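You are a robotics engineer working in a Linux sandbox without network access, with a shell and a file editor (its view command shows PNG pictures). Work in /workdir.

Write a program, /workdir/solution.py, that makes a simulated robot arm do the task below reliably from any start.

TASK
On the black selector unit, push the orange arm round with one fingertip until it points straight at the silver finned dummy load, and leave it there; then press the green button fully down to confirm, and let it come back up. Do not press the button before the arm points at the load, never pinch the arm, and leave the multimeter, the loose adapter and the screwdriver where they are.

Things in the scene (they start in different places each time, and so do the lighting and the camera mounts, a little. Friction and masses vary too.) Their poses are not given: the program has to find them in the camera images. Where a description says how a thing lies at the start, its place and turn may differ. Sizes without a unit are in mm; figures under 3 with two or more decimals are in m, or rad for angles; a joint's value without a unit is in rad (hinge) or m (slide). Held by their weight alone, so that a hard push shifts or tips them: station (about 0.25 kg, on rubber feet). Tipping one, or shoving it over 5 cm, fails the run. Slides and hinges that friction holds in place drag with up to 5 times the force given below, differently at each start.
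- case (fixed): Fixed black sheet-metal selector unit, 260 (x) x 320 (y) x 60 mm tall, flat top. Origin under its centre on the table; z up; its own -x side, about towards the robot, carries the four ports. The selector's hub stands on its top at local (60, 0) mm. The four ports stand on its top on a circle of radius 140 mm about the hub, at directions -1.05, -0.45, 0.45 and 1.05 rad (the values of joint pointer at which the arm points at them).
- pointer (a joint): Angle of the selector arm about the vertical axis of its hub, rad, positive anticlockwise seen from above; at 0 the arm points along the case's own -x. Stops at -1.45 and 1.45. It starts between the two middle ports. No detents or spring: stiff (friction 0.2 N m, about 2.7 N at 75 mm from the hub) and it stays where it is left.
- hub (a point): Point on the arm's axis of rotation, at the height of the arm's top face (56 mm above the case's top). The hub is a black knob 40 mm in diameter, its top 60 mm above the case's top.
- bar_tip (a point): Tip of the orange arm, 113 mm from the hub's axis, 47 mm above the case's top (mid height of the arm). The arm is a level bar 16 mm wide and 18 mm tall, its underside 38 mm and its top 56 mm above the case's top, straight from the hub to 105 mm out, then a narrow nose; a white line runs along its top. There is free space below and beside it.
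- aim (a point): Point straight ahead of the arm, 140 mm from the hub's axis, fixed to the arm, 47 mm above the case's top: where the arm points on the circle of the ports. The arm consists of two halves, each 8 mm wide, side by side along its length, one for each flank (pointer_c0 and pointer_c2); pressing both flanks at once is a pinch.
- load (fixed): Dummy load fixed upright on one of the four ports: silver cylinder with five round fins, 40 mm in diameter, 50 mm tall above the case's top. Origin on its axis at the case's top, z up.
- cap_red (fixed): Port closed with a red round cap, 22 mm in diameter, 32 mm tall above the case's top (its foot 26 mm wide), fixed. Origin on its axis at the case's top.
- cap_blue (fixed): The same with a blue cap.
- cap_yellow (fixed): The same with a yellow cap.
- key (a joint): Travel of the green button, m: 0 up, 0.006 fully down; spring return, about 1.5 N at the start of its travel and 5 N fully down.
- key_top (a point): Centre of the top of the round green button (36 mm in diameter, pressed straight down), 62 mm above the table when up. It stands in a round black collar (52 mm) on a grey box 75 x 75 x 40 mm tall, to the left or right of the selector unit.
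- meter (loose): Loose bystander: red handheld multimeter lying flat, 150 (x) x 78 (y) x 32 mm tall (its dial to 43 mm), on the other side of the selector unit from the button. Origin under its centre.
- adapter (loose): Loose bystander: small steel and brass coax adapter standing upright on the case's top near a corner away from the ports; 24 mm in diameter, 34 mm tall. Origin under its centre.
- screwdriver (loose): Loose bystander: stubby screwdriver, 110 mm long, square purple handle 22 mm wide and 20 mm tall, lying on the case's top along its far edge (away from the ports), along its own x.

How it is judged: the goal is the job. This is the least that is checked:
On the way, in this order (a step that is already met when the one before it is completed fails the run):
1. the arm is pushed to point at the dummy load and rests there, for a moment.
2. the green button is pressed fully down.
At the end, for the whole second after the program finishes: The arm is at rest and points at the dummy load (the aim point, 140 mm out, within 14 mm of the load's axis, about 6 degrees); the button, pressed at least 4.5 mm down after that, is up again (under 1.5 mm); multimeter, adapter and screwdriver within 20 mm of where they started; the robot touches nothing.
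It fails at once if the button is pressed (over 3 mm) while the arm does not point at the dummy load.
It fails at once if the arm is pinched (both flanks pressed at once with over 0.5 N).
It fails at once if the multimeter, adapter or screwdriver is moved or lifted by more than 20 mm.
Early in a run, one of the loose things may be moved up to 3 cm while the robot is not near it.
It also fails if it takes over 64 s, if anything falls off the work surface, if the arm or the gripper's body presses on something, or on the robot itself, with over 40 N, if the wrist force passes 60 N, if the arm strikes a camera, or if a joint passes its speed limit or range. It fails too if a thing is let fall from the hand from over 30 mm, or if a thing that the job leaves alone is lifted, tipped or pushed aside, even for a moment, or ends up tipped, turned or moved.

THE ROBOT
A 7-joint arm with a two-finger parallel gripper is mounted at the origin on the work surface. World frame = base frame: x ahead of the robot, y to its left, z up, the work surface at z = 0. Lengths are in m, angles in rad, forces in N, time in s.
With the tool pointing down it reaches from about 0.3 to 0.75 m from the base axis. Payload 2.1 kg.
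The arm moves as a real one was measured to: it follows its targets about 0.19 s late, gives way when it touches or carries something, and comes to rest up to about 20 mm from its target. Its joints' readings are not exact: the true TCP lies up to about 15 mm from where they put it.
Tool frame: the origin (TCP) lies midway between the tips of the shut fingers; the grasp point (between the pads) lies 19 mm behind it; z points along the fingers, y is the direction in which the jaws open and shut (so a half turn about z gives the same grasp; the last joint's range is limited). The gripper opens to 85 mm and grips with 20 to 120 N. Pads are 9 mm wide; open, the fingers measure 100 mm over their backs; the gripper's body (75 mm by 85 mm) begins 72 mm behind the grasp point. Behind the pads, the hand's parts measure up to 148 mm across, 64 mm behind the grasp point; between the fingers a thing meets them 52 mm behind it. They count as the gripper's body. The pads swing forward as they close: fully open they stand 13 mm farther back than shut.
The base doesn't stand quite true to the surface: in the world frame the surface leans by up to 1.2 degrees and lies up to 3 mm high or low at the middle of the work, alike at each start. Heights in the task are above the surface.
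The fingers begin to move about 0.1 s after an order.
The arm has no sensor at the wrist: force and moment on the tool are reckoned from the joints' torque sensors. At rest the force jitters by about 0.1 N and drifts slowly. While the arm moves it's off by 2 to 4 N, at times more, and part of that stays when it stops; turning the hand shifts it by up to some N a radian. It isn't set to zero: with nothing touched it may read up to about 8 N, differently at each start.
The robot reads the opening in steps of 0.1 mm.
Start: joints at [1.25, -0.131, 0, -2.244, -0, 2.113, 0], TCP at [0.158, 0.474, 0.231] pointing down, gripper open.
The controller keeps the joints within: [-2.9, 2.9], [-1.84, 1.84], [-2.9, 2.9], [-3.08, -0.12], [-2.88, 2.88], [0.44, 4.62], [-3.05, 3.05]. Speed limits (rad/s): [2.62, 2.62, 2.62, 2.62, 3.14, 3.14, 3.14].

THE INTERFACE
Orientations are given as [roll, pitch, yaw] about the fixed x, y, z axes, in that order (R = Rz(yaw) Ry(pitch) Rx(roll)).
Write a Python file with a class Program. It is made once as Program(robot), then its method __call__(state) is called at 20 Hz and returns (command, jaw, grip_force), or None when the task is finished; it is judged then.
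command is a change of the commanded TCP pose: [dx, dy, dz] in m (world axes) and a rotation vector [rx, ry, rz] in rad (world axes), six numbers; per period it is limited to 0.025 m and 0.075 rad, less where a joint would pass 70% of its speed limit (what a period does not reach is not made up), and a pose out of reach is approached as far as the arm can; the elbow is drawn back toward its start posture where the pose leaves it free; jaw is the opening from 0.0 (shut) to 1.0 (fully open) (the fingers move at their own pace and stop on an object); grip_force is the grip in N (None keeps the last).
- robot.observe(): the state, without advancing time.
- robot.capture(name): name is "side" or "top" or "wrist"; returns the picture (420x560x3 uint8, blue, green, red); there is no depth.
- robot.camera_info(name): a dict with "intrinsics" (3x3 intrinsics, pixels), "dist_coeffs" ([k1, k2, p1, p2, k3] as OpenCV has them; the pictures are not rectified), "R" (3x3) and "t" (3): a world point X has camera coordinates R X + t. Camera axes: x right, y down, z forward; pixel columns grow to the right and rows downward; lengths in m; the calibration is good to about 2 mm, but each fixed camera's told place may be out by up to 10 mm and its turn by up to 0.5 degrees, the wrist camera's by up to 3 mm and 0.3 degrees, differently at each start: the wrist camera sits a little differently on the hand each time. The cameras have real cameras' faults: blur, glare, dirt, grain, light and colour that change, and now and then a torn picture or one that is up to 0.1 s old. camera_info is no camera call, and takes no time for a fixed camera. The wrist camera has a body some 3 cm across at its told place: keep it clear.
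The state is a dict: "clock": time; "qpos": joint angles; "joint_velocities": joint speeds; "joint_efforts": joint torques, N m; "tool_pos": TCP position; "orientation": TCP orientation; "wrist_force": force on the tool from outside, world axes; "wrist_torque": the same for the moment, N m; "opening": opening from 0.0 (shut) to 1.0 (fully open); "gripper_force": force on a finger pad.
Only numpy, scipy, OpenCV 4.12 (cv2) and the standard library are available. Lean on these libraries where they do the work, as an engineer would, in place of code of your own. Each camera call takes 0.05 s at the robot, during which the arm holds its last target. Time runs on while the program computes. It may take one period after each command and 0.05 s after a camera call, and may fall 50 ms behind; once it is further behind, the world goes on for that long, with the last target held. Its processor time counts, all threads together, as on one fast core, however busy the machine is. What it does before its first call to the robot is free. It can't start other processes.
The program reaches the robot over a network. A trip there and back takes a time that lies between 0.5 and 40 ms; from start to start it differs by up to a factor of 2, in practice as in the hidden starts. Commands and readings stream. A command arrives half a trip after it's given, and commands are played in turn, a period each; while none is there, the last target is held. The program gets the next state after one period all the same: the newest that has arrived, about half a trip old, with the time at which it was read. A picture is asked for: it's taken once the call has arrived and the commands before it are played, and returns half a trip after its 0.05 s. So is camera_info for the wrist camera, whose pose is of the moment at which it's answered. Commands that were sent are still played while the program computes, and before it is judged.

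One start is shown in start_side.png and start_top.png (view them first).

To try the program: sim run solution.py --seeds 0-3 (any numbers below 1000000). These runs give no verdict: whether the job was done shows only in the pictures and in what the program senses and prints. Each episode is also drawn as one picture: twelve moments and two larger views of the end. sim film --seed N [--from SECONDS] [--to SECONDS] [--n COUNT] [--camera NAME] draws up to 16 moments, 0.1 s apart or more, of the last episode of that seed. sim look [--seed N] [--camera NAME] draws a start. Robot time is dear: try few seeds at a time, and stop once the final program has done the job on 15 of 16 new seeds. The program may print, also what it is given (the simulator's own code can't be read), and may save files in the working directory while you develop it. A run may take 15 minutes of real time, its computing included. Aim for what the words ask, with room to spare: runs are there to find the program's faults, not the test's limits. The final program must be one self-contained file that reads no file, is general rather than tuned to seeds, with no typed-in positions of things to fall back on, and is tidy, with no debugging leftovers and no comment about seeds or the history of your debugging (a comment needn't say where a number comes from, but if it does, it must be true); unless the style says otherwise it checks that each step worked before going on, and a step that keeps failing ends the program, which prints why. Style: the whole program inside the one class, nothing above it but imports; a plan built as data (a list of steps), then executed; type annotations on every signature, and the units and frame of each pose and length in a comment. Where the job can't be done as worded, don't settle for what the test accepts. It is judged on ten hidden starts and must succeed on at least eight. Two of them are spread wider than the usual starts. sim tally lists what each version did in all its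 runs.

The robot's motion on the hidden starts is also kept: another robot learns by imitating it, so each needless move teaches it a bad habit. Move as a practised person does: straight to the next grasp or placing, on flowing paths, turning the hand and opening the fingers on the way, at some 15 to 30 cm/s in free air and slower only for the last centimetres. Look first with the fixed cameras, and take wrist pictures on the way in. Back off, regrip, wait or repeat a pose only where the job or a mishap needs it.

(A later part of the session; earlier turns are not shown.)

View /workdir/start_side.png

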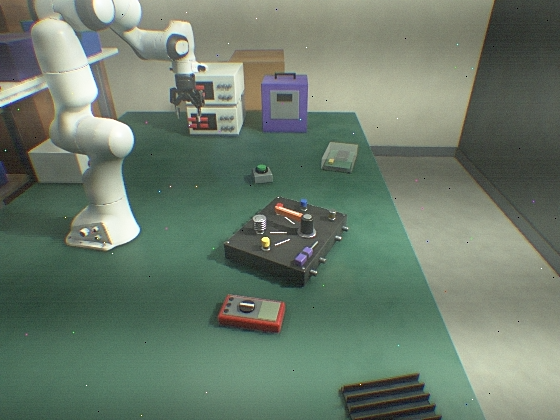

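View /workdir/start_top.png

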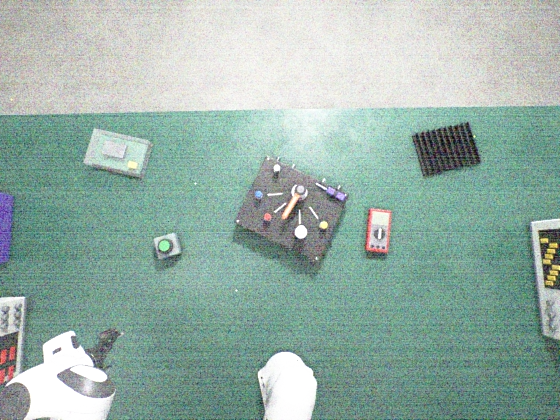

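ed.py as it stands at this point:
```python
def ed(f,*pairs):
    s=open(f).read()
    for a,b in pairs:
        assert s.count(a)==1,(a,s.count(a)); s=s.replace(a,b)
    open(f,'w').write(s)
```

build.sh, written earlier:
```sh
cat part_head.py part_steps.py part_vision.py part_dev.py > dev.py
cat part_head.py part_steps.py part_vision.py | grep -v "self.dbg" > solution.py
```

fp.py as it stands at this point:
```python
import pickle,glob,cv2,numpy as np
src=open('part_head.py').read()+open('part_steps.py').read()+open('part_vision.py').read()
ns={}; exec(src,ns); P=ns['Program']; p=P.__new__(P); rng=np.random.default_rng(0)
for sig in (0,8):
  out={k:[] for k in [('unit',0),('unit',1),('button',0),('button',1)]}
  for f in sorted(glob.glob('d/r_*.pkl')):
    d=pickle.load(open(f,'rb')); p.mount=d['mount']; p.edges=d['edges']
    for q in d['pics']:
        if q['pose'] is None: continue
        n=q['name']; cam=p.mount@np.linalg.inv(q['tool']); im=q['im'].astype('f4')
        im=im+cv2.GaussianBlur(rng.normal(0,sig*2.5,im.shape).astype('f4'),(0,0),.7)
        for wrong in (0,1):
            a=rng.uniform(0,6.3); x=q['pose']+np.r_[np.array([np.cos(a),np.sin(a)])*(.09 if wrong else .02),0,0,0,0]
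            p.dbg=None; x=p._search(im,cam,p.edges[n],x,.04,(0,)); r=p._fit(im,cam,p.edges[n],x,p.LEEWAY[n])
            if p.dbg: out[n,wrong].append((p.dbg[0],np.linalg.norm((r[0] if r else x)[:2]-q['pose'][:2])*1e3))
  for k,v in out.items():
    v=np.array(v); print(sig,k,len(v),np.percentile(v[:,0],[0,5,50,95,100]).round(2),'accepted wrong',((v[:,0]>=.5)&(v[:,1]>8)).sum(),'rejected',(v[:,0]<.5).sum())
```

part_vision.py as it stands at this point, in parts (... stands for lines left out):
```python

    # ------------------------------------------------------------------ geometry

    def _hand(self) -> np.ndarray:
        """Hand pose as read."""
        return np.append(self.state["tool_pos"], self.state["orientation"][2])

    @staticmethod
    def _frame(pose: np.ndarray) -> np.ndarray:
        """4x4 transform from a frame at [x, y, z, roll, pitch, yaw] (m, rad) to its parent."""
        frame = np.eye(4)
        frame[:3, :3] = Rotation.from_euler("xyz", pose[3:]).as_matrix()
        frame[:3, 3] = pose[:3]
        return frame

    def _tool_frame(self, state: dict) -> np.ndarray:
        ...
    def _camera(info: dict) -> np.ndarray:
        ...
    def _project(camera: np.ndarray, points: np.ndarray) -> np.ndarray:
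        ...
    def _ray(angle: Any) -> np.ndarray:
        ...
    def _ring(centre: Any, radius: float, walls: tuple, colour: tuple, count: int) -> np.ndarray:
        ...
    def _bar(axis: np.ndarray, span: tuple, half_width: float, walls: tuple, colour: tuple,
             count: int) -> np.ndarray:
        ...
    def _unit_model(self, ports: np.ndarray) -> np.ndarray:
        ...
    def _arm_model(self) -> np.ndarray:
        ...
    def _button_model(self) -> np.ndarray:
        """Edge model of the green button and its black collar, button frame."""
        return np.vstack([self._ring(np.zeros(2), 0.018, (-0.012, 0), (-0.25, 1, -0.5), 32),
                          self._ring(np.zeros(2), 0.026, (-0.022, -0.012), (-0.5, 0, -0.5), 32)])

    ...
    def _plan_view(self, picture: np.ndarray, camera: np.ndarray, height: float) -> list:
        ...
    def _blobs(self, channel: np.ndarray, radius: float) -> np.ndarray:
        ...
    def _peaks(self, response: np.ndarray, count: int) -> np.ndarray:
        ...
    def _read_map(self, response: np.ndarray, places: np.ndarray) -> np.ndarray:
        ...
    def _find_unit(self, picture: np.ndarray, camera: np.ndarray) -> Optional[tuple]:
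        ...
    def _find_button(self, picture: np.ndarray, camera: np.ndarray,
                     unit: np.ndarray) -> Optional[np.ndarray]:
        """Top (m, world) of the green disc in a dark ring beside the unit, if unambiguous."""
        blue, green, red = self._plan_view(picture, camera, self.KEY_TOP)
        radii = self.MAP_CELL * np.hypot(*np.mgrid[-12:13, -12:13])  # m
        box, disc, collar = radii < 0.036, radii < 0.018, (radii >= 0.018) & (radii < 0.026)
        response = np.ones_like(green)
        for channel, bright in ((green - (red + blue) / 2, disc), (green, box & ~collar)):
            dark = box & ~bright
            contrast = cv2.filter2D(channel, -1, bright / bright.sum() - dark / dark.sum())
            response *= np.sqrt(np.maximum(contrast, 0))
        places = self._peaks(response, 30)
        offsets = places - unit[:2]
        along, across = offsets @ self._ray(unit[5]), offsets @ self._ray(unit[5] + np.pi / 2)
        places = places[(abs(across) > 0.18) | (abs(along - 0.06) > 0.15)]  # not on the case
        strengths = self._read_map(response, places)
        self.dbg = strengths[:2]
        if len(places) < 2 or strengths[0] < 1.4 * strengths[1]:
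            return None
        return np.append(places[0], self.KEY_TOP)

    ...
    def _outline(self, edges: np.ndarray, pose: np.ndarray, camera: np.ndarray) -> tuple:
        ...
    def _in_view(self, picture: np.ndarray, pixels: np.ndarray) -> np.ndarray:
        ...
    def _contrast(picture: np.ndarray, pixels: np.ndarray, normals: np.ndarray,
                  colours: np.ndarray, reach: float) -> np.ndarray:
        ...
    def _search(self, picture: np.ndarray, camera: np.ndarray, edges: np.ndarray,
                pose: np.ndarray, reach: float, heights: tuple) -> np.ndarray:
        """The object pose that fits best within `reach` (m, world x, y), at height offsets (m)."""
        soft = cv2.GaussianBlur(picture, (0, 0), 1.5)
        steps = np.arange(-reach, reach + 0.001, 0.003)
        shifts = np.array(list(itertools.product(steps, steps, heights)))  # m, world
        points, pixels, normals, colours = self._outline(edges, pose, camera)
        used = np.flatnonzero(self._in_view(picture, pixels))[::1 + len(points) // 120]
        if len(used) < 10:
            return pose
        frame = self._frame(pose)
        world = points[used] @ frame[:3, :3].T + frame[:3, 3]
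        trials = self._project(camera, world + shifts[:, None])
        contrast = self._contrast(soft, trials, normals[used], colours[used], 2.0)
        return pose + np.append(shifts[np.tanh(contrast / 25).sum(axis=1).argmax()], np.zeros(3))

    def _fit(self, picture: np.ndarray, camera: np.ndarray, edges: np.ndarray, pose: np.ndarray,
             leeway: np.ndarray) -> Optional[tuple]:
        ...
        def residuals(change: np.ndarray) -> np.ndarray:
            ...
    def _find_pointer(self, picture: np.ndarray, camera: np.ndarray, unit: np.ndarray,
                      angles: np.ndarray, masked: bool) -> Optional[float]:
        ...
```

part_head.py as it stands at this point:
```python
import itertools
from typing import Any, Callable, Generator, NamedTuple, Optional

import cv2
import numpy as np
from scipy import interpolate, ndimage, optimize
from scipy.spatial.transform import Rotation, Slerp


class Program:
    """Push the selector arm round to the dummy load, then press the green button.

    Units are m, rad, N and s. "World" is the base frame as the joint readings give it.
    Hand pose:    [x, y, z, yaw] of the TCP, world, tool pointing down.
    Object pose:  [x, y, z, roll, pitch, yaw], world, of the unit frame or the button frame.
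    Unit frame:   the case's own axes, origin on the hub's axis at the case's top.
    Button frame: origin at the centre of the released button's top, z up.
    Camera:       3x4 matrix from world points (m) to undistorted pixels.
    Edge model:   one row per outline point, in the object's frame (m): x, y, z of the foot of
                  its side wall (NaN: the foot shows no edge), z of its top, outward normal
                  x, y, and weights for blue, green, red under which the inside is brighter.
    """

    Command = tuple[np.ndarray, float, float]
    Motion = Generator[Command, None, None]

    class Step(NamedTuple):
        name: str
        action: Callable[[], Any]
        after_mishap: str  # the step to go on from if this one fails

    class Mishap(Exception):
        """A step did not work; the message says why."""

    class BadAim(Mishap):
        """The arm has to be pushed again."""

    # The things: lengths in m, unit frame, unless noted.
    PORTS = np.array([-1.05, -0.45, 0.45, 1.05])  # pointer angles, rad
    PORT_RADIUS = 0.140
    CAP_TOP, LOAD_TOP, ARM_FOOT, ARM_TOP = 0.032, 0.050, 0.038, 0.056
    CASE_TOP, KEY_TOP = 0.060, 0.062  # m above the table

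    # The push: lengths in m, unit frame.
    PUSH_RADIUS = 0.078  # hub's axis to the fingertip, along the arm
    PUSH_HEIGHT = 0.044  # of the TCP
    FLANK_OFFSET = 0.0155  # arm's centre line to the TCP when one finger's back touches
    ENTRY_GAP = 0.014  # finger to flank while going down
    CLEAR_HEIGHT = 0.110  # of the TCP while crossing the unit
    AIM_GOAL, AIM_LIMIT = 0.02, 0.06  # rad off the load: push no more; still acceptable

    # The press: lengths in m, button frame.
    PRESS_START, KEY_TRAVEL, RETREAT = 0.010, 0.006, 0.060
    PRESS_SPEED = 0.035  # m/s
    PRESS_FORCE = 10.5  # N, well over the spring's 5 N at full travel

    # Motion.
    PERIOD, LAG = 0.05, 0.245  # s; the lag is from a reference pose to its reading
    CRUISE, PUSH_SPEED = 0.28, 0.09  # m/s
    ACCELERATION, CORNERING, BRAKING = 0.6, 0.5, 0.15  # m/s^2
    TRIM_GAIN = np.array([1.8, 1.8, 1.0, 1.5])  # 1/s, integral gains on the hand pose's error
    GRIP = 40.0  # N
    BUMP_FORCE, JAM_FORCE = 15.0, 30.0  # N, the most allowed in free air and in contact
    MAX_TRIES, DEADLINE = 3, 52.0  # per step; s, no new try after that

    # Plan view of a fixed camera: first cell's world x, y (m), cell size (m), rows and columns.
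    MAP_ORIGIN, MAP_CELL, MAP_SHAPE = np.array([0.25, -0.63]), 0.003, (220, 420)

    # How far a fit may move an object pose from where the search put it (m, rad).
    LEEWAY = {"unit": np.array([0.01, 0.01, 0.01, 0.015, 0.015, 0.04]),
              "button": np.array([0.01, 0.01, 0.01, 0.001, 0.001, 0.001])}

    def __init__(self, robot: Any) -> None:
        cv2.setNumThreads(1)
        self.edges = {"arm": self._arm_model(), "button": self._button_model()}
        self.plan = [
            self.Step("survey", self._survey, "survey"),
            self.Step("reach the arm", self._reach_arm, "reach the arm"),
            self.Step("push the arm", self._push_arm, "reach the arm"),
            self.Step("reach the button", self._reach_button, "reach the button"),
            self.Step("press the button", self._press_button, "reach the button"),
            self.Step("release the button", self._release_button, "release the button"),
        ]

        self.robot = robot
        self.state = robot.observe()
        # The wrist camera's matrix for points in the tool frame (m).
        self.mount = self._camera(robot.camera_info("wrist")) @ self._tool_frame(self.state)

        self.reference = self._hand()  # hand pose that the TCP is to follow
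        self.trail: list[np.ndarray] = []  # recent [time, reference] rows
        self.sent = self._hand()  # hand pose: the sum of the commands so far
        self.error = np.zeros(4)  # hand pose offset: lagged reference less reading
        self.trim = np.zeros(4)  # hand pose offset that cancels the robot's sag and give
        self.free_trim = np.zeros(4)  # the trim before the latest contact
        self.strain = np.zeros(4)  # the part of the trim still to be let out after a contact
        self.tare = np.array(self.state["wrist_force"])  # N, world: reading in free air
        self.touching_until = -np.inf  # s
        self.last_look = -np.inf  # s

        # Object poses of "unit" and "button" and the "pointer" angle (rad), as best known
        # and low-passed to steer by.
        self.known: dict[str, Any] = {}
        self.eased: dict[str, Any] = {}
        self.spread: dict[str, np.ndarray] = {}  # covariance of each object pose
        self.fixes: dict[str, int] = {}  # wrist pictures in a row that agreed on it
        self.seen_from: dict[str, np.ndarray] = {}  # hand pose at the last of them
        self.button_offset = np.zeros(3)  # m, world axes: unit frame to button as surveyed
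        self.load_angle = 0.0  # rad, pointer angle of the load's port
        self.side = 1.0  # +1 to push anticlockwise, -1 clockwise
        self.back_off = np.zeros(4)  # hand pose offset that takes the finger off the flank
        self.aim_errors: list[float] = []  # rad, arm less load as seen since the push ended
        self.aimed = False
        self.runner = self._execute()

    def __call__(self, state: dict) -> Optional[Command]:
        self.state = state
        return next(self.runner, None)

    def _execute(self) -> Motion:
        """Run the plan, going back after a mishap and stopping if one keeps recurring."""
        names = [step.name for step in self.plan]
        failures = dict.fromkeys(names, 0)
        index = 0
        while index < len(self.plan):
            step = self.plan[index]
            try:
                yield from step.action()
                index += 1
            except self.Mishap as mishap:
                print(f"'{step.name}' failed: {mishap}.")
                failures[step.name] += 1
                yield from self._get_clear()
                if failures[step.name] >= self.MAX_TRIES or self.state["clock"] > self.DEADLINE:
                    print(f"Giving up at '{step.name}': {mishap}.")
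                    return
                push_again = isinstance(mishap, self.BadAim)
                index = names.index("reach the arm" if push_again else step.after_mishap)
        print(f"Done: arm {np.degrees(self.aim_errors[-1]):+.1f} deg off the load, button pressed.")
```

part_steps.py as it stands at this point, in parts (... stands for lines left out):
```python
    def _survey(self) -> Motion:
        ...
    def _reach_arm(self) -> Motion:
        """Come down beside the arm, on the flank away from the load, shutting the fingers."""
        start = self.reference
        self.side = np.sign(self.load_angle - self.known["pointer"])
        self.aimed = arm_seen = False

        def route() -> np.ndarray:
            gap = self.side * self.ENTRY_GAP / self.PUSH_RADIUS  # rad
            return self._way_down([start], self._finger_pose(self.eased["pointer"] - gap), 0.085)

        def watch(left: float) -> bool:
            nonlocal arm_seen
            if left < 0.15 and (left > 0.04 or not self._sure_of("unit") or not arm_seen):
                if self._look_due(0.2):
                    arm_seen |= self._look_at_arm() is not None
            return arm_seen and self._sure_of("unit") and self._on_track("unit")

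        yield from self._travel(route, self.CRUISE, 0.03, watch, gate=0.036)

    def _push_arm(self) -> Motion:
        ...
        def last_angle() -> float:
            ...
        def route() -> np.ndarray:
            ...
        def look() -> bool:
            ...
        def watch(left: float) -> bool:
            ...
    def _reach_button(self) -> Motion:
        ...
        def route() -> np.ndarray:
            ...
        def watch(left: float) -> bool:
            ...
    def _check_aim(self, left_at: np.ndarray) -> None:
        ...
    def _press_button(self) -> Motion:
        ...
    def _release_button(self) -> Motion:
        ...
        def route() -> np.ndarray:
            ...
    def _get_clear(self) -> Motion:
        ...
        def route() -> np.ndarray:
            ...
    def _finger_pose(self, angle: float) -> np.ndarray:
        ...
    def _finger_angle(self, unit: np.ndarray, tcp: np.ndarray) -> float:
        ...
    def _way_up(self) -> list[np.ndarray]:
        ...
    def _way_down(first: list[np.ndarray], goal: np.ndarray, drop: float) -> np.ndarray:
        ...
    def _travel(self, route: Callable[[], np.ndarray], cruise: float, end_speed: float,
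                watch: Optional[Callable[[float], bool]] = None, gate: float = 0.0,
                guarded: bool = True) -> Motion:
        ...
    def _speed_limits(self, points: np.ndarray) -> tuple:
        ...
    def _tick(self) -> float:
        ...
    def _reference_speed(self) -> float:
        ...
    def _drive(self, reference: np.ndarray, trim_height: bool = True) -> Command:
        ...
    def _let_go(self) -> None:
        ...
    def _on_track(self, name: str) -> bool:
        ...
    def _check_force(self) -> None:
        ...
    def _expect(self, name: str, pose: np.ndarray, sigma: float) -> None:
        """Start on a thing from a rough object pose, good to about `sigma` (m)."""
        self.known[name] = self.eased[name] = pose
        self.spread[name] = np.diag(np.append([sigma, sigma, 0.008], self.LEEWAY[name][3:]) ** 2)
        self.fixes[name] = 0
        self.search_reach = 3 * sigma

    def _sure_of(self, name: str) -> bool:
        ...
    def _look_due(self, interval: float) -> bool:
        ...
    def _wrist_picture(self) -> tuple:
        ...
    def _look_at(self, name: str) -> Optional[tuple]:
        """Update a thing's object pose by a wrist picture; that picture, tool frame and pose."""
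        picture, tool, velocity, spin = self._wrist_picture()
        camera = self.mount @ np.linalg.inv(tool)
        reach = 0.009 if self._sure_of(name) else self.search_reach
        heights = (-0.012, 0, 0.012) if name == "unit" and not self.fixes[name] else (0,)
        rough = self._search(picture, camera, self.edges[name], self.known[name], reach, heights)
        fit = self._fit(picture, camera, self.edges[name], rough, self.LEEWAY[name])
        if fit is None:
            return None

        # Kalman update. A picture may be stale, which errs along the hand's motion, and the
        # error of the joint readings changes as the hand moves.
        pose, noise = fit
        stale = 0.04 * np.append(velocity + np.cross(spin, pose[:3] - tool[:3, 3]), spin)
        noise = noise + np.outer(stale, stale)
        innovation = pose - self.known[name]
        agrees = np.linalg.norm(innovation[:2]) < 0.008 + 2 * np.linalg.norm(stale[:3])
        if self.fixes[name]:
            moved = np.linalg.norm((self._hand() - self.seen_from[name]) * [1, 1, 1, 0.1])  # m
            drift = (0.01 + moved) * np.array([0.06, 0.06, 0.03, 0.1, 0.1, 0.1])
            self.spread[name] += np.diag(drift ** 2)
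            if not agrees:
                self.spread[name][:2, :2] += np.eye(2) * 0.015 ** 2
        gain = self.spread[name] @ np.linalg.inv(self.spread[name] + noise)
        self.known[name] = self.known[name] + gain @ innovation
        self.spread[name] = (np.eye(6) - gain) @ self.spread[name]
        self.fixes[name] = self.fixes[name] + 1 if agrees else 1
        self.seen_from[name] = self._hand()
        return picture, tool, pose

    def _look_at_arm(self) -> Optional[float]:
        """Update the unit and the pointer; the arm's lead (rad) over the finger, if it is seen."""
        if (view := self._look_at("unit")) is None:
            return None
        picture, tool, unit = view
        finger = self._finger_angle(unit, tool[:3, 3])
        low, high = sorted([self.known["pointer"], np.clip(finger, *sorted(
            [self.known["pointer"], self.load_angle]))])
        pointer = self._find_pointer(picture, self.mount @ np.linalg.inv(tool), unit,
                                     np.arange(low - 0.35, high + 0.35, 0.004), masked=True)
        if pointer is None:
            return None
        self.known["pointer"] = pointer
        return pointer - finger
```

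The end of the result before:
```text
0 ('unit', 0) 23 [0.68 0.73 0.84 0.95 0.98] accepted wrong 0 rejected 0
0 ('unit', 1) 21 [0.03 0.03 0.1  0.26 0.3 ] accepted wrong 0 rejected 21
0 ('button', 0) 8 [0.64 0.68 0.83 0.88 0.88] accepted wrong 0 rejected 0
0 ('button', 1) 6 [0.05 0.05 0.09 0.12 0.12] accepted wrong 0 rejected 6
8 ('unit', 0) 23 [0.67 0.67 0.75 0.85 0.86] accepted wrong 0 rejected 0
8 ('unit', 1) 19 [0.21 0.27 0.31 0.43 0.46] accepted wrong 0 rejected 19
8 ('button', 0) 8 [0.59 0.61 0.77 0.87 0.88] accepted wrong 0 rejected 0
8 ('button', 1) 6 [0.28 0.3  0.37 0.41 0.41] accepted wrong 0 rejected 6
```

```bash
cd /workdir; cat > sm.py <<'E'
import pickle,sys,re,numpy as np
from scipy.spatial.transform import Rotation as Ro
txt=open(sys.argv[1]).read()
for blk in re.split(r'(?m)^(?=seed \d+: )',txt)[1:]:
    seed=blk.split(':')[0]; tag=re.search(r'tag (\S+)',blk)
    if not tag: print(blk); continue
    d=pickle.load(open(f'd/r_{tag[1]}.pkl','rb')); ev=[e[0] for e in d['ev']]; L=d['log']
    if len(ev)!=6 or 'failed' in blk: print(blk); continue
    t=np.array([l['s']['clock'] for l in L]); X=np.array([l['s']['tool_pos'] for l in L]); F=np.linalg.norm([l['s']['wrist_force']-l['tare'] for l in L],axis=1)
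    U=[l['unit'] for l in L if l['s']['clock']<ev[3]][-1]; q=Ro.from_euler('xyz',U[3:]).inv().apply(X-U[:3])*1e3
    r=np.hypot(q[:,0],q[:,1]); a=np.arctan2(-q[:,1],-q[:,0]); p0=[p['pointer'] for p in d['pics'] if p['t']<ev[2]][-1]; s=np.sign(d['load']-p0)
    m=(t<ev[2]+.1)&(q[:,2]<60); gap=(r*np.sin(s*(p0-a)))[m].min()-15.5
    m=(t>ev[2]+.3)&(t<ev[3]); B=L[-1]['button']; k=np.argmin(np.where(t>ev[4],X[:,2],9))
    v=np.linalg.norm(np.diff(X,axis=0),axis=1)/np.diff(t).clip(.01)
    fr=(t<ev[2])|((t>ev[3]+.9)&(t<ev[4]))
    leads=[round(p['lead'],3) for p in d['pics'] if ev[2]<p['t']<=ev[3]+.01 and p.get('lead') is not None]
    print(seed,tag[1],f"load {d['load']:+.2f} p0 {p0:+.2f} T",np.diff(ev+[t[-1]]).round(1),f"gap {gap:.0f} r {r[m].min():.0f}-{r[m].max():.0f} h {q[m,2].min():.0f}-{q[m,2].max():.0f} btn",((X[k]-B[:3])*1e3).round(1),f"vmax {v.max():.2f} Ffree {F[fr].max():.0f} Fpush {F[m].max():.0f}",'pics',len(d['pics']),'rej',sum(p['pose'] is None for p in d['pics']),sum(p['pose'] is not None and p['name']=='unit' and p.get('lead') is None for p in d['pics']),'minagree',round(min(p['dbg'][0] for p in d['pics'] if p['pose'] is not None),2),re.search(r'aim (.*)',blk)[1],leads,re.search(r"peaks.*?(\{.*)",blk)[1])
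E
sim run dev.py --seeds 4-11 > out.txt; python3 sm.py out.txt; grep -E "^seed.*ran|drawn" out.txt
```

```text
seed 4 6555_-885 load -1.05 p0 -0.10 T [0.2 3.8 1.6 2.8 0.8 0.9] gap 14 r 72-76 h 38-40 btn [1.2 0.7 2.6] vmax 0.31 Ffree 3 Fpush 14 pics 10 rej 0 1 minagree 0.79 [ 0.029 -0.01 ] [np.float64(-0.01), np.float64(-0.002), np.float64(0.002)] {'wrist_N': 14.35, 'joint_speed': 0.43}
seed 5 5674_681 load +1.05 p0 -0.11 T [0.2 3.1 1.9 3.2 0.9 0.9] gap 18 r 71-78 h 38-41 btn [5.6 0.1 0.4] vmax 0.31 Ffree 3 Fpush 18 pics 10 rej 0 1 minagree 0.63 [-0.026 -0.012] [np.float64(0.002), np.float64(0.001), np.float64(-0.004)] {'wrist_N': 15.63, 'joint_speed': 0.46}
seed 6 5757_472 load +0.45 p0 -0.01 T [0.2 3.1 1.2 2.8 1.  0.9] gap 12 r 70-72 h 40-41 btn [ 3.4  1.5 -3. ] vmax 0.31 Ffree 3 Fpush 12 pics 10 rej 0 0 minagree 0.71 [-0.006  0.012] [np.float64(-0.008), np.float64(-0.003), np.float64(-0.009)] {'wrist_N': 12.4, 'joint_speed': 0.37}
seed 7 6477_1225 load +0.45 p0 +0.08 T [0.3 3.1 1.3 3.2 0.9 0.9] gap 14 r 72-75 h 39-42 btn [ 4.1 -1.5  0.1] vmax 0.32 Ffree 3 Fpush 7 pics 10 rej 0 0 minagree 0.72 [-0.012 -0.002] [np.float64(0.092), np.float64(0.026), np.float64(0.022)] {'wrist_N': 14.18, 'joint_speed': 0.35}
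seed 8 6273_1130 load +0.45 p0 -0.16 T [0.1 3.1 1.7 3.5 0.9 0.9] gap 15 r 72-74 h 40-42 btn [ 4.1 -1.4 -2.9] vmax 0.33 Ffree 3 Fpush 11 pics 10 rej 0 1 minagree 0.77 [-0.008  0.002] [np.float64(0.022), np.float64(0.024), np.float64(0.024)] {'wrist_N': 14.31, 'joint_speed': 0.37}
seed 9 5929_-398 load -1.05 p0 -0.18 T [0.2 3.7 1.5 2.7 1.1 0.9] gap 17 r 76-84 h 37-40 btn [ 2.6  1.3 -1.6] vmax 0.31 Ffree 2 Fpush 7 pics 10 rej 0 0 minagree 0.71 [ 0.018 -0.004] [np.float64(-0.018), np.float64(-0.018), np.float64(-0.014)] {'wrist_N': 16.92, 'joint_speed': 0.43}
seed 10 6999_501 load -0.45 p0 -0.10 T [0.2 3.6 1.9 2.9 1.1 0.9] gap 12 r 73-76 h 40-41 btn [-0.1 -0.9  0.6] vmax 0.32 Ffree 2 Fpush 16 pics 11 rej 0 0 minagree 0.65 [ 0.002 -0.016] [np.float64(-0.119), np.float64(0.026), np.float64(0.03), np.float64(0.028)] {'wrist_N': 16.33, 'joint_speed': 0.33}
seed 11 7100_204 load +0.45 p0 -0.03 T [0.1 3.5 1.4 3.4 0.9 0.9] gap 17 r 69-75 h 37-42 btn [ 3.7 -2.4 -1.4] vmax 0.34 Ffree 3 Fpush 10 pics 10 rej 0 2 minagree 0.71 [-0.006  0.   ] [np.float64(-0.005), np.float64(0.004), np.float64(-0.005)] {'wrist_N': 14.29, 'joint_speed': 0.35}
seed 4: ran (11.49 s, 0.27 s of it while the program computed)
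seed 5: ran (11.41 s, 0.12 s of it while the program computed)
seed 6: ran (10.42 s, 0.12 s of it while the program computed)
seed 7: ran (10.92 s, 0.25 s of it while the program computed)
seed 8: ran (11.57 s, 0.1 s of it while the program computed)
seed 9: ran (11.34 s, 0.16 s of it while the program computed)
seed 10: ran (11.86 s, 0.07 s of it while the program computed)
seed 11: ran (11.53 s)
seed 4 drawn, picture: /workdir/pics/film_29_4.png
seed 5 drawn, picture: /workdir/pics/film_29_5.png
seed 6 drawn, picture: /workdir/pics/film_29_6.png
seed 7 drawn, picture: /workdir/pics/film_29_7.png
seed 8 drawn, picture: /workdir/pics/film_29_8.png
seed 9 drawn, picture: /workdir/pics/film_29_9.png
seed 10 drawn, picture: /workdir/pics/film_29_10.png
seed 11 drawn, picture: /workdir/pics/film_29_11.png
```

```bash
cd /workdir; (cat solution.py; cat <<'E'
Base=Program
class Program(Base):
    def __init__(s,r):
        super().__init__(r); s.plan=s.plan[:2]+[s.Step('t',s.touch,'t')]; s.aim_errors=[0]
    def touch(s):
        for _ in range(8): yield s._drive(s.reference)
        s._look_at_arm(); s._look_at_arm(); s.touching_until=np.inf
        while (s.state['wrist_force']-s.tare)[2]<6: yield s._drive(s.reference-[0,0,.0015,0],False)
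        print('contact h',np.linalg.solve(s._frame(s.known['unit']),[*s.state['tool_pos'],1])[2]*1e3)
        s._let_go()
E
) > touch.py; sim run touch.py --seeds 4-6 | grep -E "contact|ran"
python3 - <<'E'
import pickle,glob,numpy as np
for f in sorted(glob.glob('d/r_*.pkl')):
    d=pickle.load(open(f,'rb')); t=np.array([l['s']['clock'] for l in d['log']]); dt=np.diff(t)
    print(f,[(round(float(a),2),round(float(b),2)) for a,b in zip(t[1:],dt) if b>.125 or .06<b<.1], [round(p['t'],2) for p in d['pics']])
E
```

```bash
cd /workdir; sim film --seed 10 --from 3.4 --to 6.4 --n 12 --camera wrist
```

```text
seed 4: ran (7.32 s, 0.1 s of it while the program computed)
    contact h 3.980107583911691
seed 5: ran (6.69 s, 0.07 s of it while the program computed)
    contact h 2.7641114341299677
seed 6: ran (6.82 s, 0.05 s of it while the program computed)
    contact h -0.9722471404170319
d/r_5674_681.pkl [] [1.98, 2.25, 2.52, 4.33, 4.64, 5.15, 5.72, 7.08, 7.34, 7.65]
d/r_5691_-166.pkl [] [2.33, 2.63, 2.94, 4.56, 4.88, 5.58, 5.84, 6.15, 6.77, 7.58, 7.83, 8.09]
d/r_5757_472.pkl [] [2.09, 2.36, 2.62, 3.74, 4.05, 4.46, 5.02, 6.03, 6.3, 6.56]
d/r_5929_-398.pkl [(2.77, 0.14)] [2.63, 2.94, 3.2, 4.66, 4.97, 5.33, 5.89, 6.76, 7.02, 7.28]
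d/r_6273_1130.pkl [(2.12, 0.1)] [2.02, 2.33, 2.63, 3.85, 4.21, 4.92, 5.48, 7.24, 7.51, 7.77]
d/r_6477_1225.pkl [] [2.21, 2.48, 2.74, 3.85, 4.22, 4.72, 5.28, 6.59, 6.9, 7.22]
d/r_6549_539.pkl [(2.55, 0.13)] [2.42, 2.72, 2.98, 4.13, 4.45, 5.01, 5.62, 6.68, 6.95, 7.21]
d/r_6555_-885.pkl [(2.93, 0.17)] [2.77, 3.05, 3.31, 4.87, 5.17, 5.64, 6.25, 7.26, 7.53, 7.83]
d/r_6999_501.pkl [] [2.53, 2.85, 3.16, 4.12, 4.43, 5.39, 5.65, 6.22, 7.38, 7.64, 7.9]
d/r_7100_204.pkl [] [2.37, 2.63, 2.94, 4.1, 4.42, 5.03, 5.54, 7.2, 7.46, 7.78]
d/r_7103_-410.pkl [(2.87, 0.1)] [2.77, 3.08, 3.34, 4.45, 4.77, 5.88, 6.48, 8.05, 8.36, 8.62]
```

```text
picture: /workdir/pics/part_0_10.png
```

View /workdir/pics/part_0_10.png

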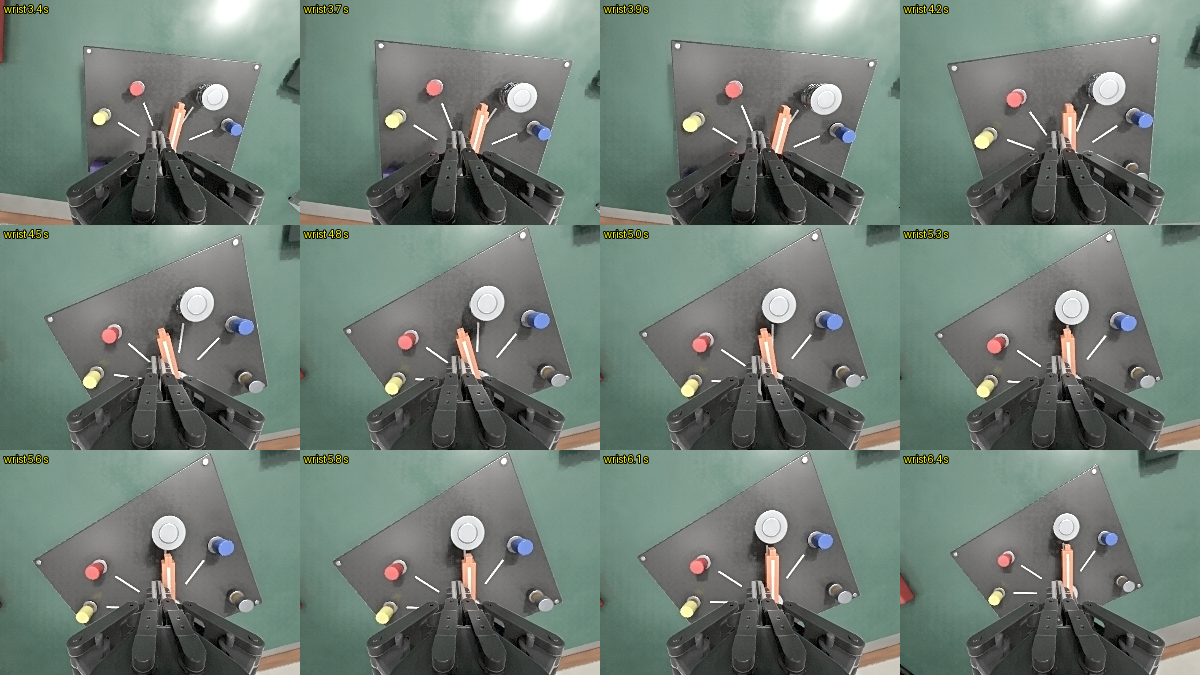

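```bash
cd /workdir; python3 -c "
import cv2;print(cv2.imread('pics/look_1.png').shape)"; mkdir -p lk; time (for s in $(seq 100 179); do f=$(sim look --seed $s --camera top | awk '{print $2}'); mv $f lk/top_$s.png; done); ls lk | wc -l; sim tally | tail -3
```

```text
(420, 560, 3)
80
version 5, dev.py: 8 runs, on seeds 4-11; peak wrist force 17 N, highest fall 0 mm, largest shift of a thing to be left alone 0 mm
version 6, touch.py: 3 runs, on seeds 4-6; peak wrist force 11 N, highest fall 0 mm, largest shift of a thing to be left alone 0 mm
The program as it stands hasn't run.

real	5m49.818s
user	0m3.516s
sys	0m1.270s
```

```bash
cd /workdir; cat > off2.py <<'E'
import pickle,glob,cv2,numpy as np
src=open('part_head.py').read()+open('part_steps.py').read()+open('part_vision.py').read()
ns={}; exec(src,ns); P=ns['Program']; p=P.__new__(P); p.edges={'arm':p._arm_model()}
np.set_printoptions(precision=2,suppress=True,linewidth=170)
i=pickle.load(open(sorted(glob.glob('d/g*.pkl'))[0],'rb'))['top_info']; cam=p._camera(i); T=[];S=[]
for f in sorted(glob.glob('lk/top*')):
    raw=cv2.undistort(cv2.imread(f),i['intrinsics'],i['dist_coeffs']); im=raw.astype('f4')
    u=p._find_unit(im,cam); a=p.dbg; b=q=None; c=[0,1]
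    if u:
        b=p._find_button(im,cam,u[0]); c=p.dbg; q=p._find_pointer(im,cam,u[0],np.arange(-.45,.45,.01),False)
        w=p._project(cam,np.r_[u[0][:2]+.14*p._ray(u[0][5]+p.PORTS[u[1][3]]),.1]); cv2.circle(raw,tuple(w.astype(int)),10,(255,0,255),1)
        if b is not None: cv2.circle(raw,tuple(p._project(cam,b).astype(int)),14,(0,0,255),1); S.append([*u[0][[0,1,5]],*b[:2],q or 0,abs((b[:2]-u[0][:2])@p._ray(u[0][5]+np.pi/2))])
    if not u or b is None or q is None or a[0]-a[1]<.55 or c[0]<2.2*c[1]: print(f,np.array(a),np.array(c),q,np.array(p.dbg2))
    T.append(cv2.putText(raw[130:290,130:430].copy(),f[7:10],(2,12),0,.45,(0,0,0)))
print(np.min(S,0),np.max(S,0))
cv2.imwrite('w.png',np.vstack([np.hstack(T[k:k+7]+[T[0]*0]*(7-len(T[k:k+7]))) for k in range(0,80,7)]))
E
python3 off2.py
```

View /workdir/w.png

```text
lk/top_106.png [3.97 2.61] [22.42 10.63] 0.19000000000000056 [ 0.44  0.12 92.  ]
lk/top_110.png [3.96 2.6 ] [21.17 12.9 ] -0.18999999999999978 [ 0.38  0.04 92.  ]
lk/top_151.png [3.98 2.5 ] [18.35  8.83] -0.049999999999999656 [ 0.43  0.09 92.  ]
lk/top_153.png [3.96 2.7 ] [20.36 14.93] -0.11999999999999972 [ 0.48  0.08 92.  ]
lk/top_168.png [3.63 2.85] [52.73 14.11] None [ 0.06  0.04 92.  ]
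lk/top_173.png [3.94 2.74] [23.91 12.29] -0.059999999999999665 [ 0.33  0.07 92.  ]
[ 0.55 -0.19 -0.71  0.37 -0.47 -0.21  0.15] [0.74 0.13 0.6  0.63 0.44 0.2  0.54]
```

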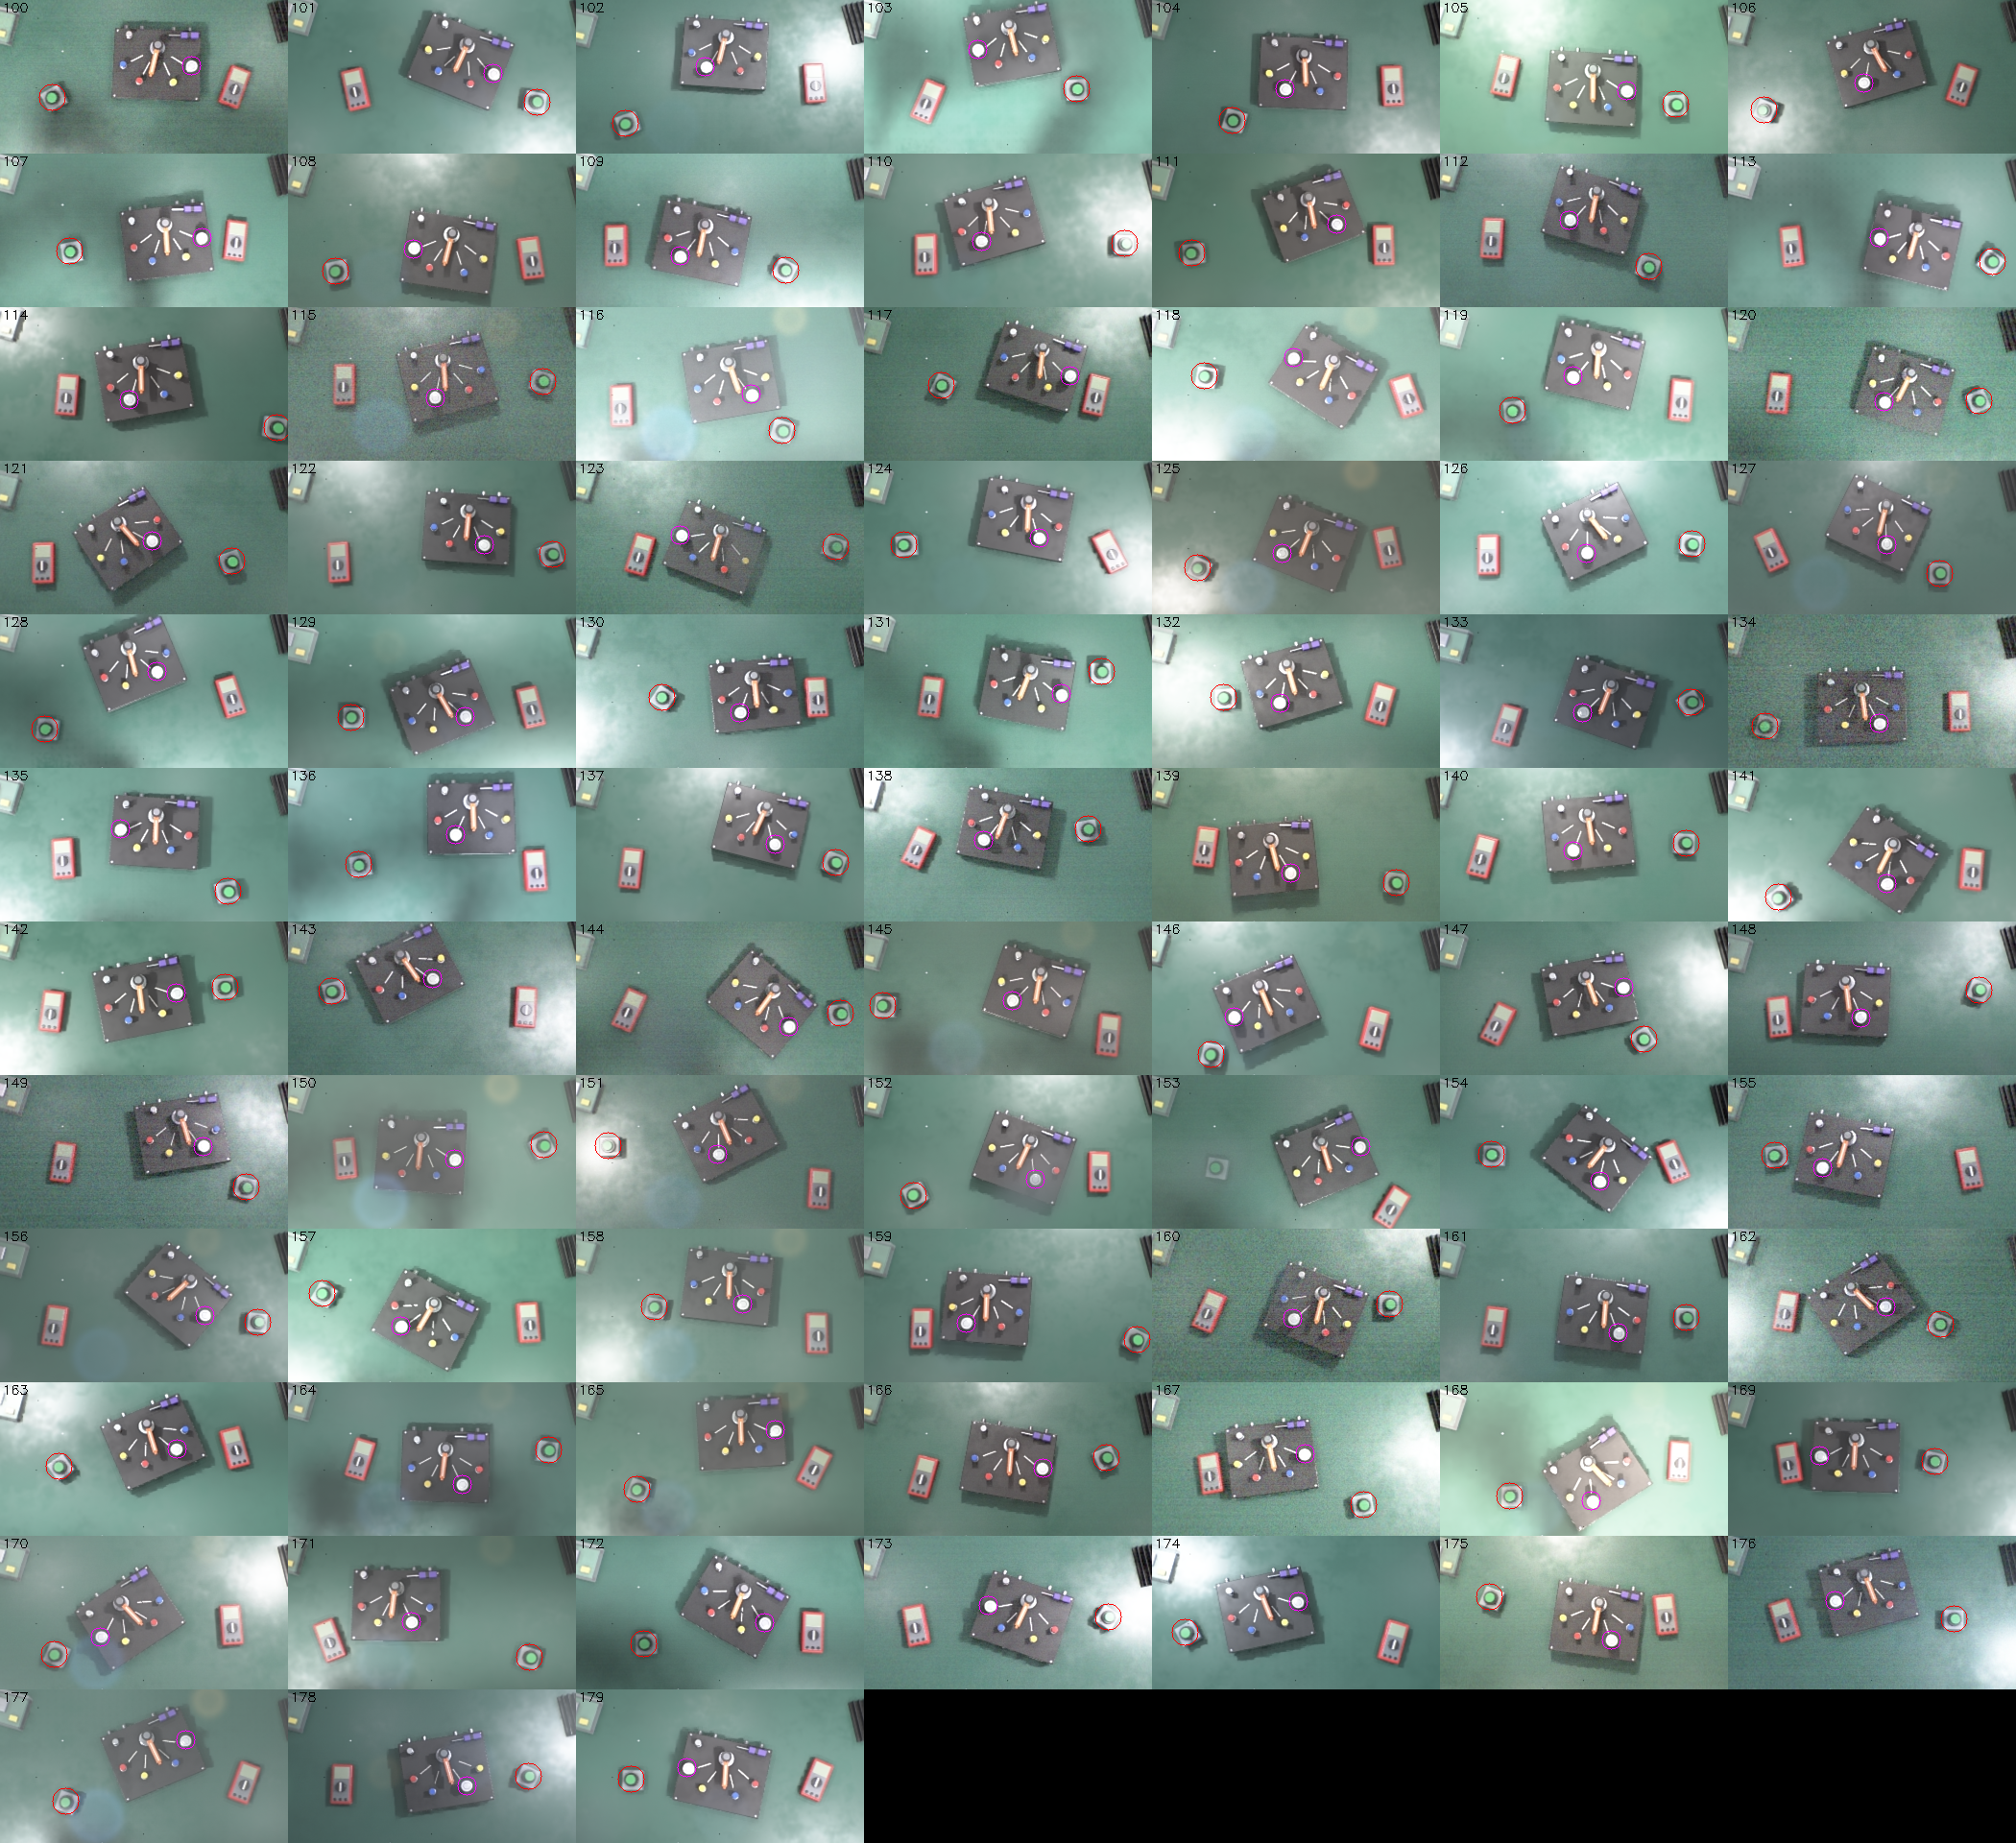

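```bash
cd /workdir; cat > off3.py <<'E'
exec(open('off2.py').read().split("i=pickle")[0])
D=[pickle.load(open(f,'rb')) for f in sorted(glob.glob('d/g*.pkl'))]
ims=[(f,cv2.imread(f),D[0]['top_info']) for f in sorted(glob.glob('lk/top*'))]+[(f'g{k}',im,d['top_info']) for k,d in enumerate(D) for im in d['top']]+[('start',cv2.imread('start_top.png'),D[0]['top_info'])]
g=np.mgrid[-12:13,-12:13]; radii=.003*np.hypot(*g); ang=np.arctan2(*g)
box,disc,collar=radii<.036,radii<.018,(radii>=.018)&(radii<.026)
def c(ch,a,b): return np.maximum(cv2.filter2D(ch,-1,a/a.sum()-b/b.sum()),0)
Q=[np.cos(ang-a)>.5 for a in np.arange(4)*np.pi/2]
def mq(ch,a,b): return np.min([c(ch,a,b&q) for q in Q],0)
V={'base':lambda b,g,r:np.sqrt(c(g-(r+b)/2,disc,box&~disc)*c(g,box&~collar,collar)),
'q1':lambda b,g,r:np.sqrt(mq(g-(r+b)/2,disc,box&~disc)*c(g,box&~collar,collar)),
'q2':lambda b,g,r:np.sqrt(c(g-(r+b)/2,disc,box&~disc)*mq(g,disc,collar)),
'q3':lambda b,g,r:np.sqrt(mq(g-(r+b)/2,disc,box&~disc)*mq(g,disc,collar)),
'q4':lambda b,g,r:np.cbrt(mq(g-(r+b)/2,disc,box&~disc)*c(g,disc,collar)*c((r+b)/2,box&~collar&~disc,collar)),
}
R={k:[] for k in V}
for f,im,i in ims:
    cam=p._camera(i); im=cv2.undistort(im,i['intrinsics'],i['dist_coeffs']).astype('f4'); u=p._find_unit(im,cam)[0]; pv=p._plan_view(im,cam,.062); ref=None
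    for k,fn in V.items():
        m=fn(*pv); pl=p._peaks(m,30); o=pl-u[:2]; pl=pl[(abs(o@p._ray(u[5]+np.pi/2))>.18)|(abs(o@p._ray(u[5])-.06)>.15)]; s=p._read_map(m,pl)
        if ref is None: ref=pl[0]
        R[k].append((round(float(s[0]/max(s[1],.01)),2),f[-7:],round(float(np.linalg.norm(pl[0]-ref)),3)))
for k in R: print(k,sorted(R[k])[:7],max(r[2] for r in R[k]))
E
python3 off3.py
```

```text
base [(1.21, 'g11', 0.0), (1.36, '153.png', 0.0), (1.64, '110.png', 0.0), (1.94, '173.png', 0.0), (2.08, '151.png', 0.0), (2.11, '106.png', 0.0), (2.18, 'g8', 0.0)] 0.0
q1 [(1.45, '153.png', 0.003), (2.06, 'g11', 0.004), (2.28, '110.png', 0.0), (2.5, '151.png', 0.0), (2.77, '106.png', 0.0), (2.87, '173.png', 0.0), (2.88, '125.png', 0.0)] 0.004
q2 [(1.03, '106.png', 0.725), (1.06, '156.png', 0.006), (1.14, '153.png', 0.314), (1.15, '173.png', 0.896), (1.23, '151.png', 0.184), (1.29, '125.png', 0.003), (1.52, '110.png', 0.926)] 0.926
q3 [(1.06, '106.png', 0.006), (1.11, '153.png', 0.317), (1.23, 'g11', 0.003), (1.28, '156.png', 0.006), (1.35, '125.png', 0.003), (1.56, '151.png', 0.188), (1.61, '110.png', 0.926)] 0.926
q4 [(2.58, '110.png', 0.0), (2.68, '151.png', 0.003), (2.82, 'g11', 0.003), (3.33, '123.png', 0.0), (3.4, '153.png', 0.003), (3.51, '173.png', 0.0), (4.4, '106.png', 0.0)] 0.003
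```

```bash
cd /workdir; python3 - <<'E'
from ed import ed
s=open('part_vision.py').read()
a=s.index("        radii = self.MAP_CELL * np.hypot"); b=s.index("        places = self._peaks(response, 30)")
s=s[:a]+'''        x, y = self.MAP_CELL * np.mgrid[-12:13, -12:13]  # m from the button's axis
        radii = np.hypot(x, y)
        disc, around = radii < 0.018, (radii >= 0.018) & (radii < 0.036)
        collar, box = around & (radii < 0.026), around & (radii >= 0.026)

        def excess(channel: np.ndarray, bright: np.ndarray, dark: np.ndarray) -> np.ndarray:
            return np.maximum(cv2.filter2D(channel, -1, bright / bright.sum() - dark / dark.sum()), 0)

        grey = (red + blue) / 2
        greener = np.min([excess(green - grey, disc, around & (side > radii / 2))
                          for side in (x, y, -x, -y)], axis=0)
        response = np.cbrt(greener * excess(green, disc, collar) * excess(grey, box, collar))
'''+s[b:]
open('part_vision.py','w').write(s)
ed('part_vision.py',("strengths[0] < 1.4 * strengths[1]","strengths[0] <= 1.6 * strengths[1]"),
("steps = np.arange(-reach, reach + 0.001, 0.003)","steps = np.arange(-reach, reach + 0.001, 0.004)"),
("np.zeros(2), 0.018,","np.zeros(2), 0.0177,"),("np.zeros(2), 0.026,","np.zeros(2), 0.0256,"),
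("and its black collar, button frame.","and its black collar as they show, button frame."),
('''-> np.ndarray:
        return info["intrinsics"]''','''-> np.ndarray:
        """Camera matrix, for world points (m), from a camera's calibration."""
        return info["intrinsics"]'''),
)
ed('part_head.py',("PUSH_RADIUS = 0.078","PUSH_RADIUS = 0.080"),("PUSH_HEIGHT = 0.044","PUSH_HEIGHT = 0.045"),("3, 52.0","3, 45.0"),
("= 0.010, 0.006, 0.060","= 0.012, 0.006, 0.060"),
("        self.fixes: dict","        self.search_reach: dict[str, float] = {}  # m, world x and y: how far off it may be\n        self.fixes: dict"))
ed('part_steps.py',("self.search_reach = 3 * sigma","self.search_reach[name] = 3 * sigma"),
("reach = 0.009 if self._sure_of(name) else self.search_reach","reach = 0.008 if self._sure_of(name) else self.search_reach[name]"),
('''        if fit is None:
            return None
''','''        if fit is None:
            self.search_reach[name] = min(self.search_reach[name] + 0.004, 0.064)
            return None
'''),
('self.side = np.sign(self.load_angle - self.known["pointer"])','self.side = np.copysign(1.0, self.load_angle - self.known["pointer"])'),
('''        low, high = sorted([self.known["pointer"], np.clip(finger, *sorted(
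            [self.known["pointer"], self.load_angle]))])
''','''        last_seen = self.known["pointer"]
        low, high = sorted([last_seen, np.clip(finger, *sorted([last_seen, self.load_angle]))])
'''),
)
E
sh build.sh; sed -i "s/round(p\['lead'\],3)/round(float(p['lead']),3)/" sm.py; sim run dev.py --seeds 144,143,156,168,112,153,128,162 > out.txt; python3 sm.py out.txt; grep -E "^seed.*ran" out.txt
```

```text
seed 144 5976_-2048 load +1.05 p0 +0.08 T [0.4 3.8 1.5 2.6 1.  0.9] gap 16 r 73-80 h 38-42 btn [ 4.  -1.4 -2.8] vmax 0.31 Ffree 3 Fpush 10 pics 10 rej 0 2 minagree 0.7 [-0.018  0.008] [0.025, 0.023, 0.021] {'wrist_N': 13.25, 'joint_speed': 0.42}
seed 143: ran (20.47 s, 0.33 s of it while the program computed)
  peaks (forces smoothed over 0.04 s; joint_speed as a share of its limit): {'wrist_N': 15.42, 'joint_speed': 0.37}
  printed:
    'reach the button' failed: the arm is not to be seen after the push.
    'reach the button' failed: the arm is not to be seen after the push.
    Done: arm +0.2 deg off the load, button pressed.
    [(0.01, 'survey'), (0.39, 'reach the arm'), (3.72, 'push the arm'), (5.4, 'reach the button'), (6.71, 'reach the arm'), (9.14, 'push the arm'), (9.78, 'reach the button'), (11.13, 'reach the arm'), (13.07, 'push the arm'), (13.96, 'reach the button'), (17.06, 'press the button'), (18.26, 'release the button')] load 0.45 aim [0.006 0.004]
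    tag 7024_1268

seed 156 6558_-1507 load +1.05 p0 -0.12 T [0.4 3.8 1.7 2.7 1.2 1. ] gap 17 r 71-77 h 38-40 btn [ 3.3 -1.7 -6.3] vmax 0.32 Ffree 2 Fpush 12 pics 10 rej 0 1 minagree 0.61 [-0.002  0.032] [0.008, 0.007, 0.004] {'wrist_N': 13.6, 'joint_speed': 0.43}
seed 168 5642_-154 load -0.45 p0 +0.19 T [0.3 3.6 1.3 2.9 0.9 0.9] gap 23 r 77-84 h 36-37 btn [ 1.9  2.  -2.9] vmax 0.31 Ffree 2 Fpush 16 pics 10 rej 0 0 minagree 0.82 [ 0.009 -0.005] [-0.029, -0.034, -0.022] {'wrist_N': 14.39, 'joint_speed': 0.42}
seed 112 6824_-434 load -0.45 p0 +0.09 T [0.3 3.7 1.5 3.1 1.1 0.9] gap 13 r 77-79 h 43-44 btn [-0.9  0.6 -2.9] vmax 0.32 Ffree 3 Fpush 14 pics 10 rej 0 0 minagree 0.78 [ 0.023 -0.007] [-0.018, -0.022, -0.018] {'wrist_N': 16.05, 'joint_speed': 0.36}
seed 153 5914_-899 load +1.05 p0 -0.10 T [0.3 3.6 1.6 3.4 1.1 0.9] gap 12 r 74-78 h 44-44 btn [ 2.8  0.8 -4.8] vmax 0.32 Ffree 2 Fpush 10 pics 11 rej 2 0 minagree 0.77 [-0.01   0.044] [-0.002, -0.004, -0.002] {'wrist_N': 15.86, 'joint_speed': 0.41}
seed 128 6957_505 load +0.45 p0 -0.12 T [0.3 3.5 1.4 3.2 0.9 0.9] gap 15 r 74-81 h 44-46 btn [ 0.2  0.3 -0.4] vmax 0.33 Ffree 2 Fpush 7 pics 10 rej 0 0 minagree 0.7 [-0.004  0.01 ] [-0.01, -0.004, -0.004] {'wrist_N': 13.96, 'joint_speed': 0.37}
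seed 162 6144_867 load +0.45 p0 +0.18 T [0.1 3.2 1.3 2.8 1.  0.9] gap 8 r 78-82 h 44-44 btn [ 1.  -0.6 -4.6] vmax 0.31 Ffree 2 Fpush 8 pics 10 rej 0 0 minagree 0.75 [-0.02  -0.006] [0.099, 0.029, 0.027] {'wrist_N': 15.15, 'joint_speed': 0.3}
seed 144: ran (11.53 s, 0.32 s of it while the program computed)
seed 143: ran (20.47 s, 0.33 s of it while the program computed)
seed 156: ran (12.11 s, 0.32 s of it while the program computed)
seed 168: ran (11.4 s, 0.28 s of it while the program computed)
seed 112: ran (11.76 s, 0.21 s of it while the program computed)
seed 153: ran (12.12 s, 0.23 s of it while the program computed)
seed 128: ran (11.42 s, 0.25 s of it while the program computed)
seed 162: ran (10.58 s)
```

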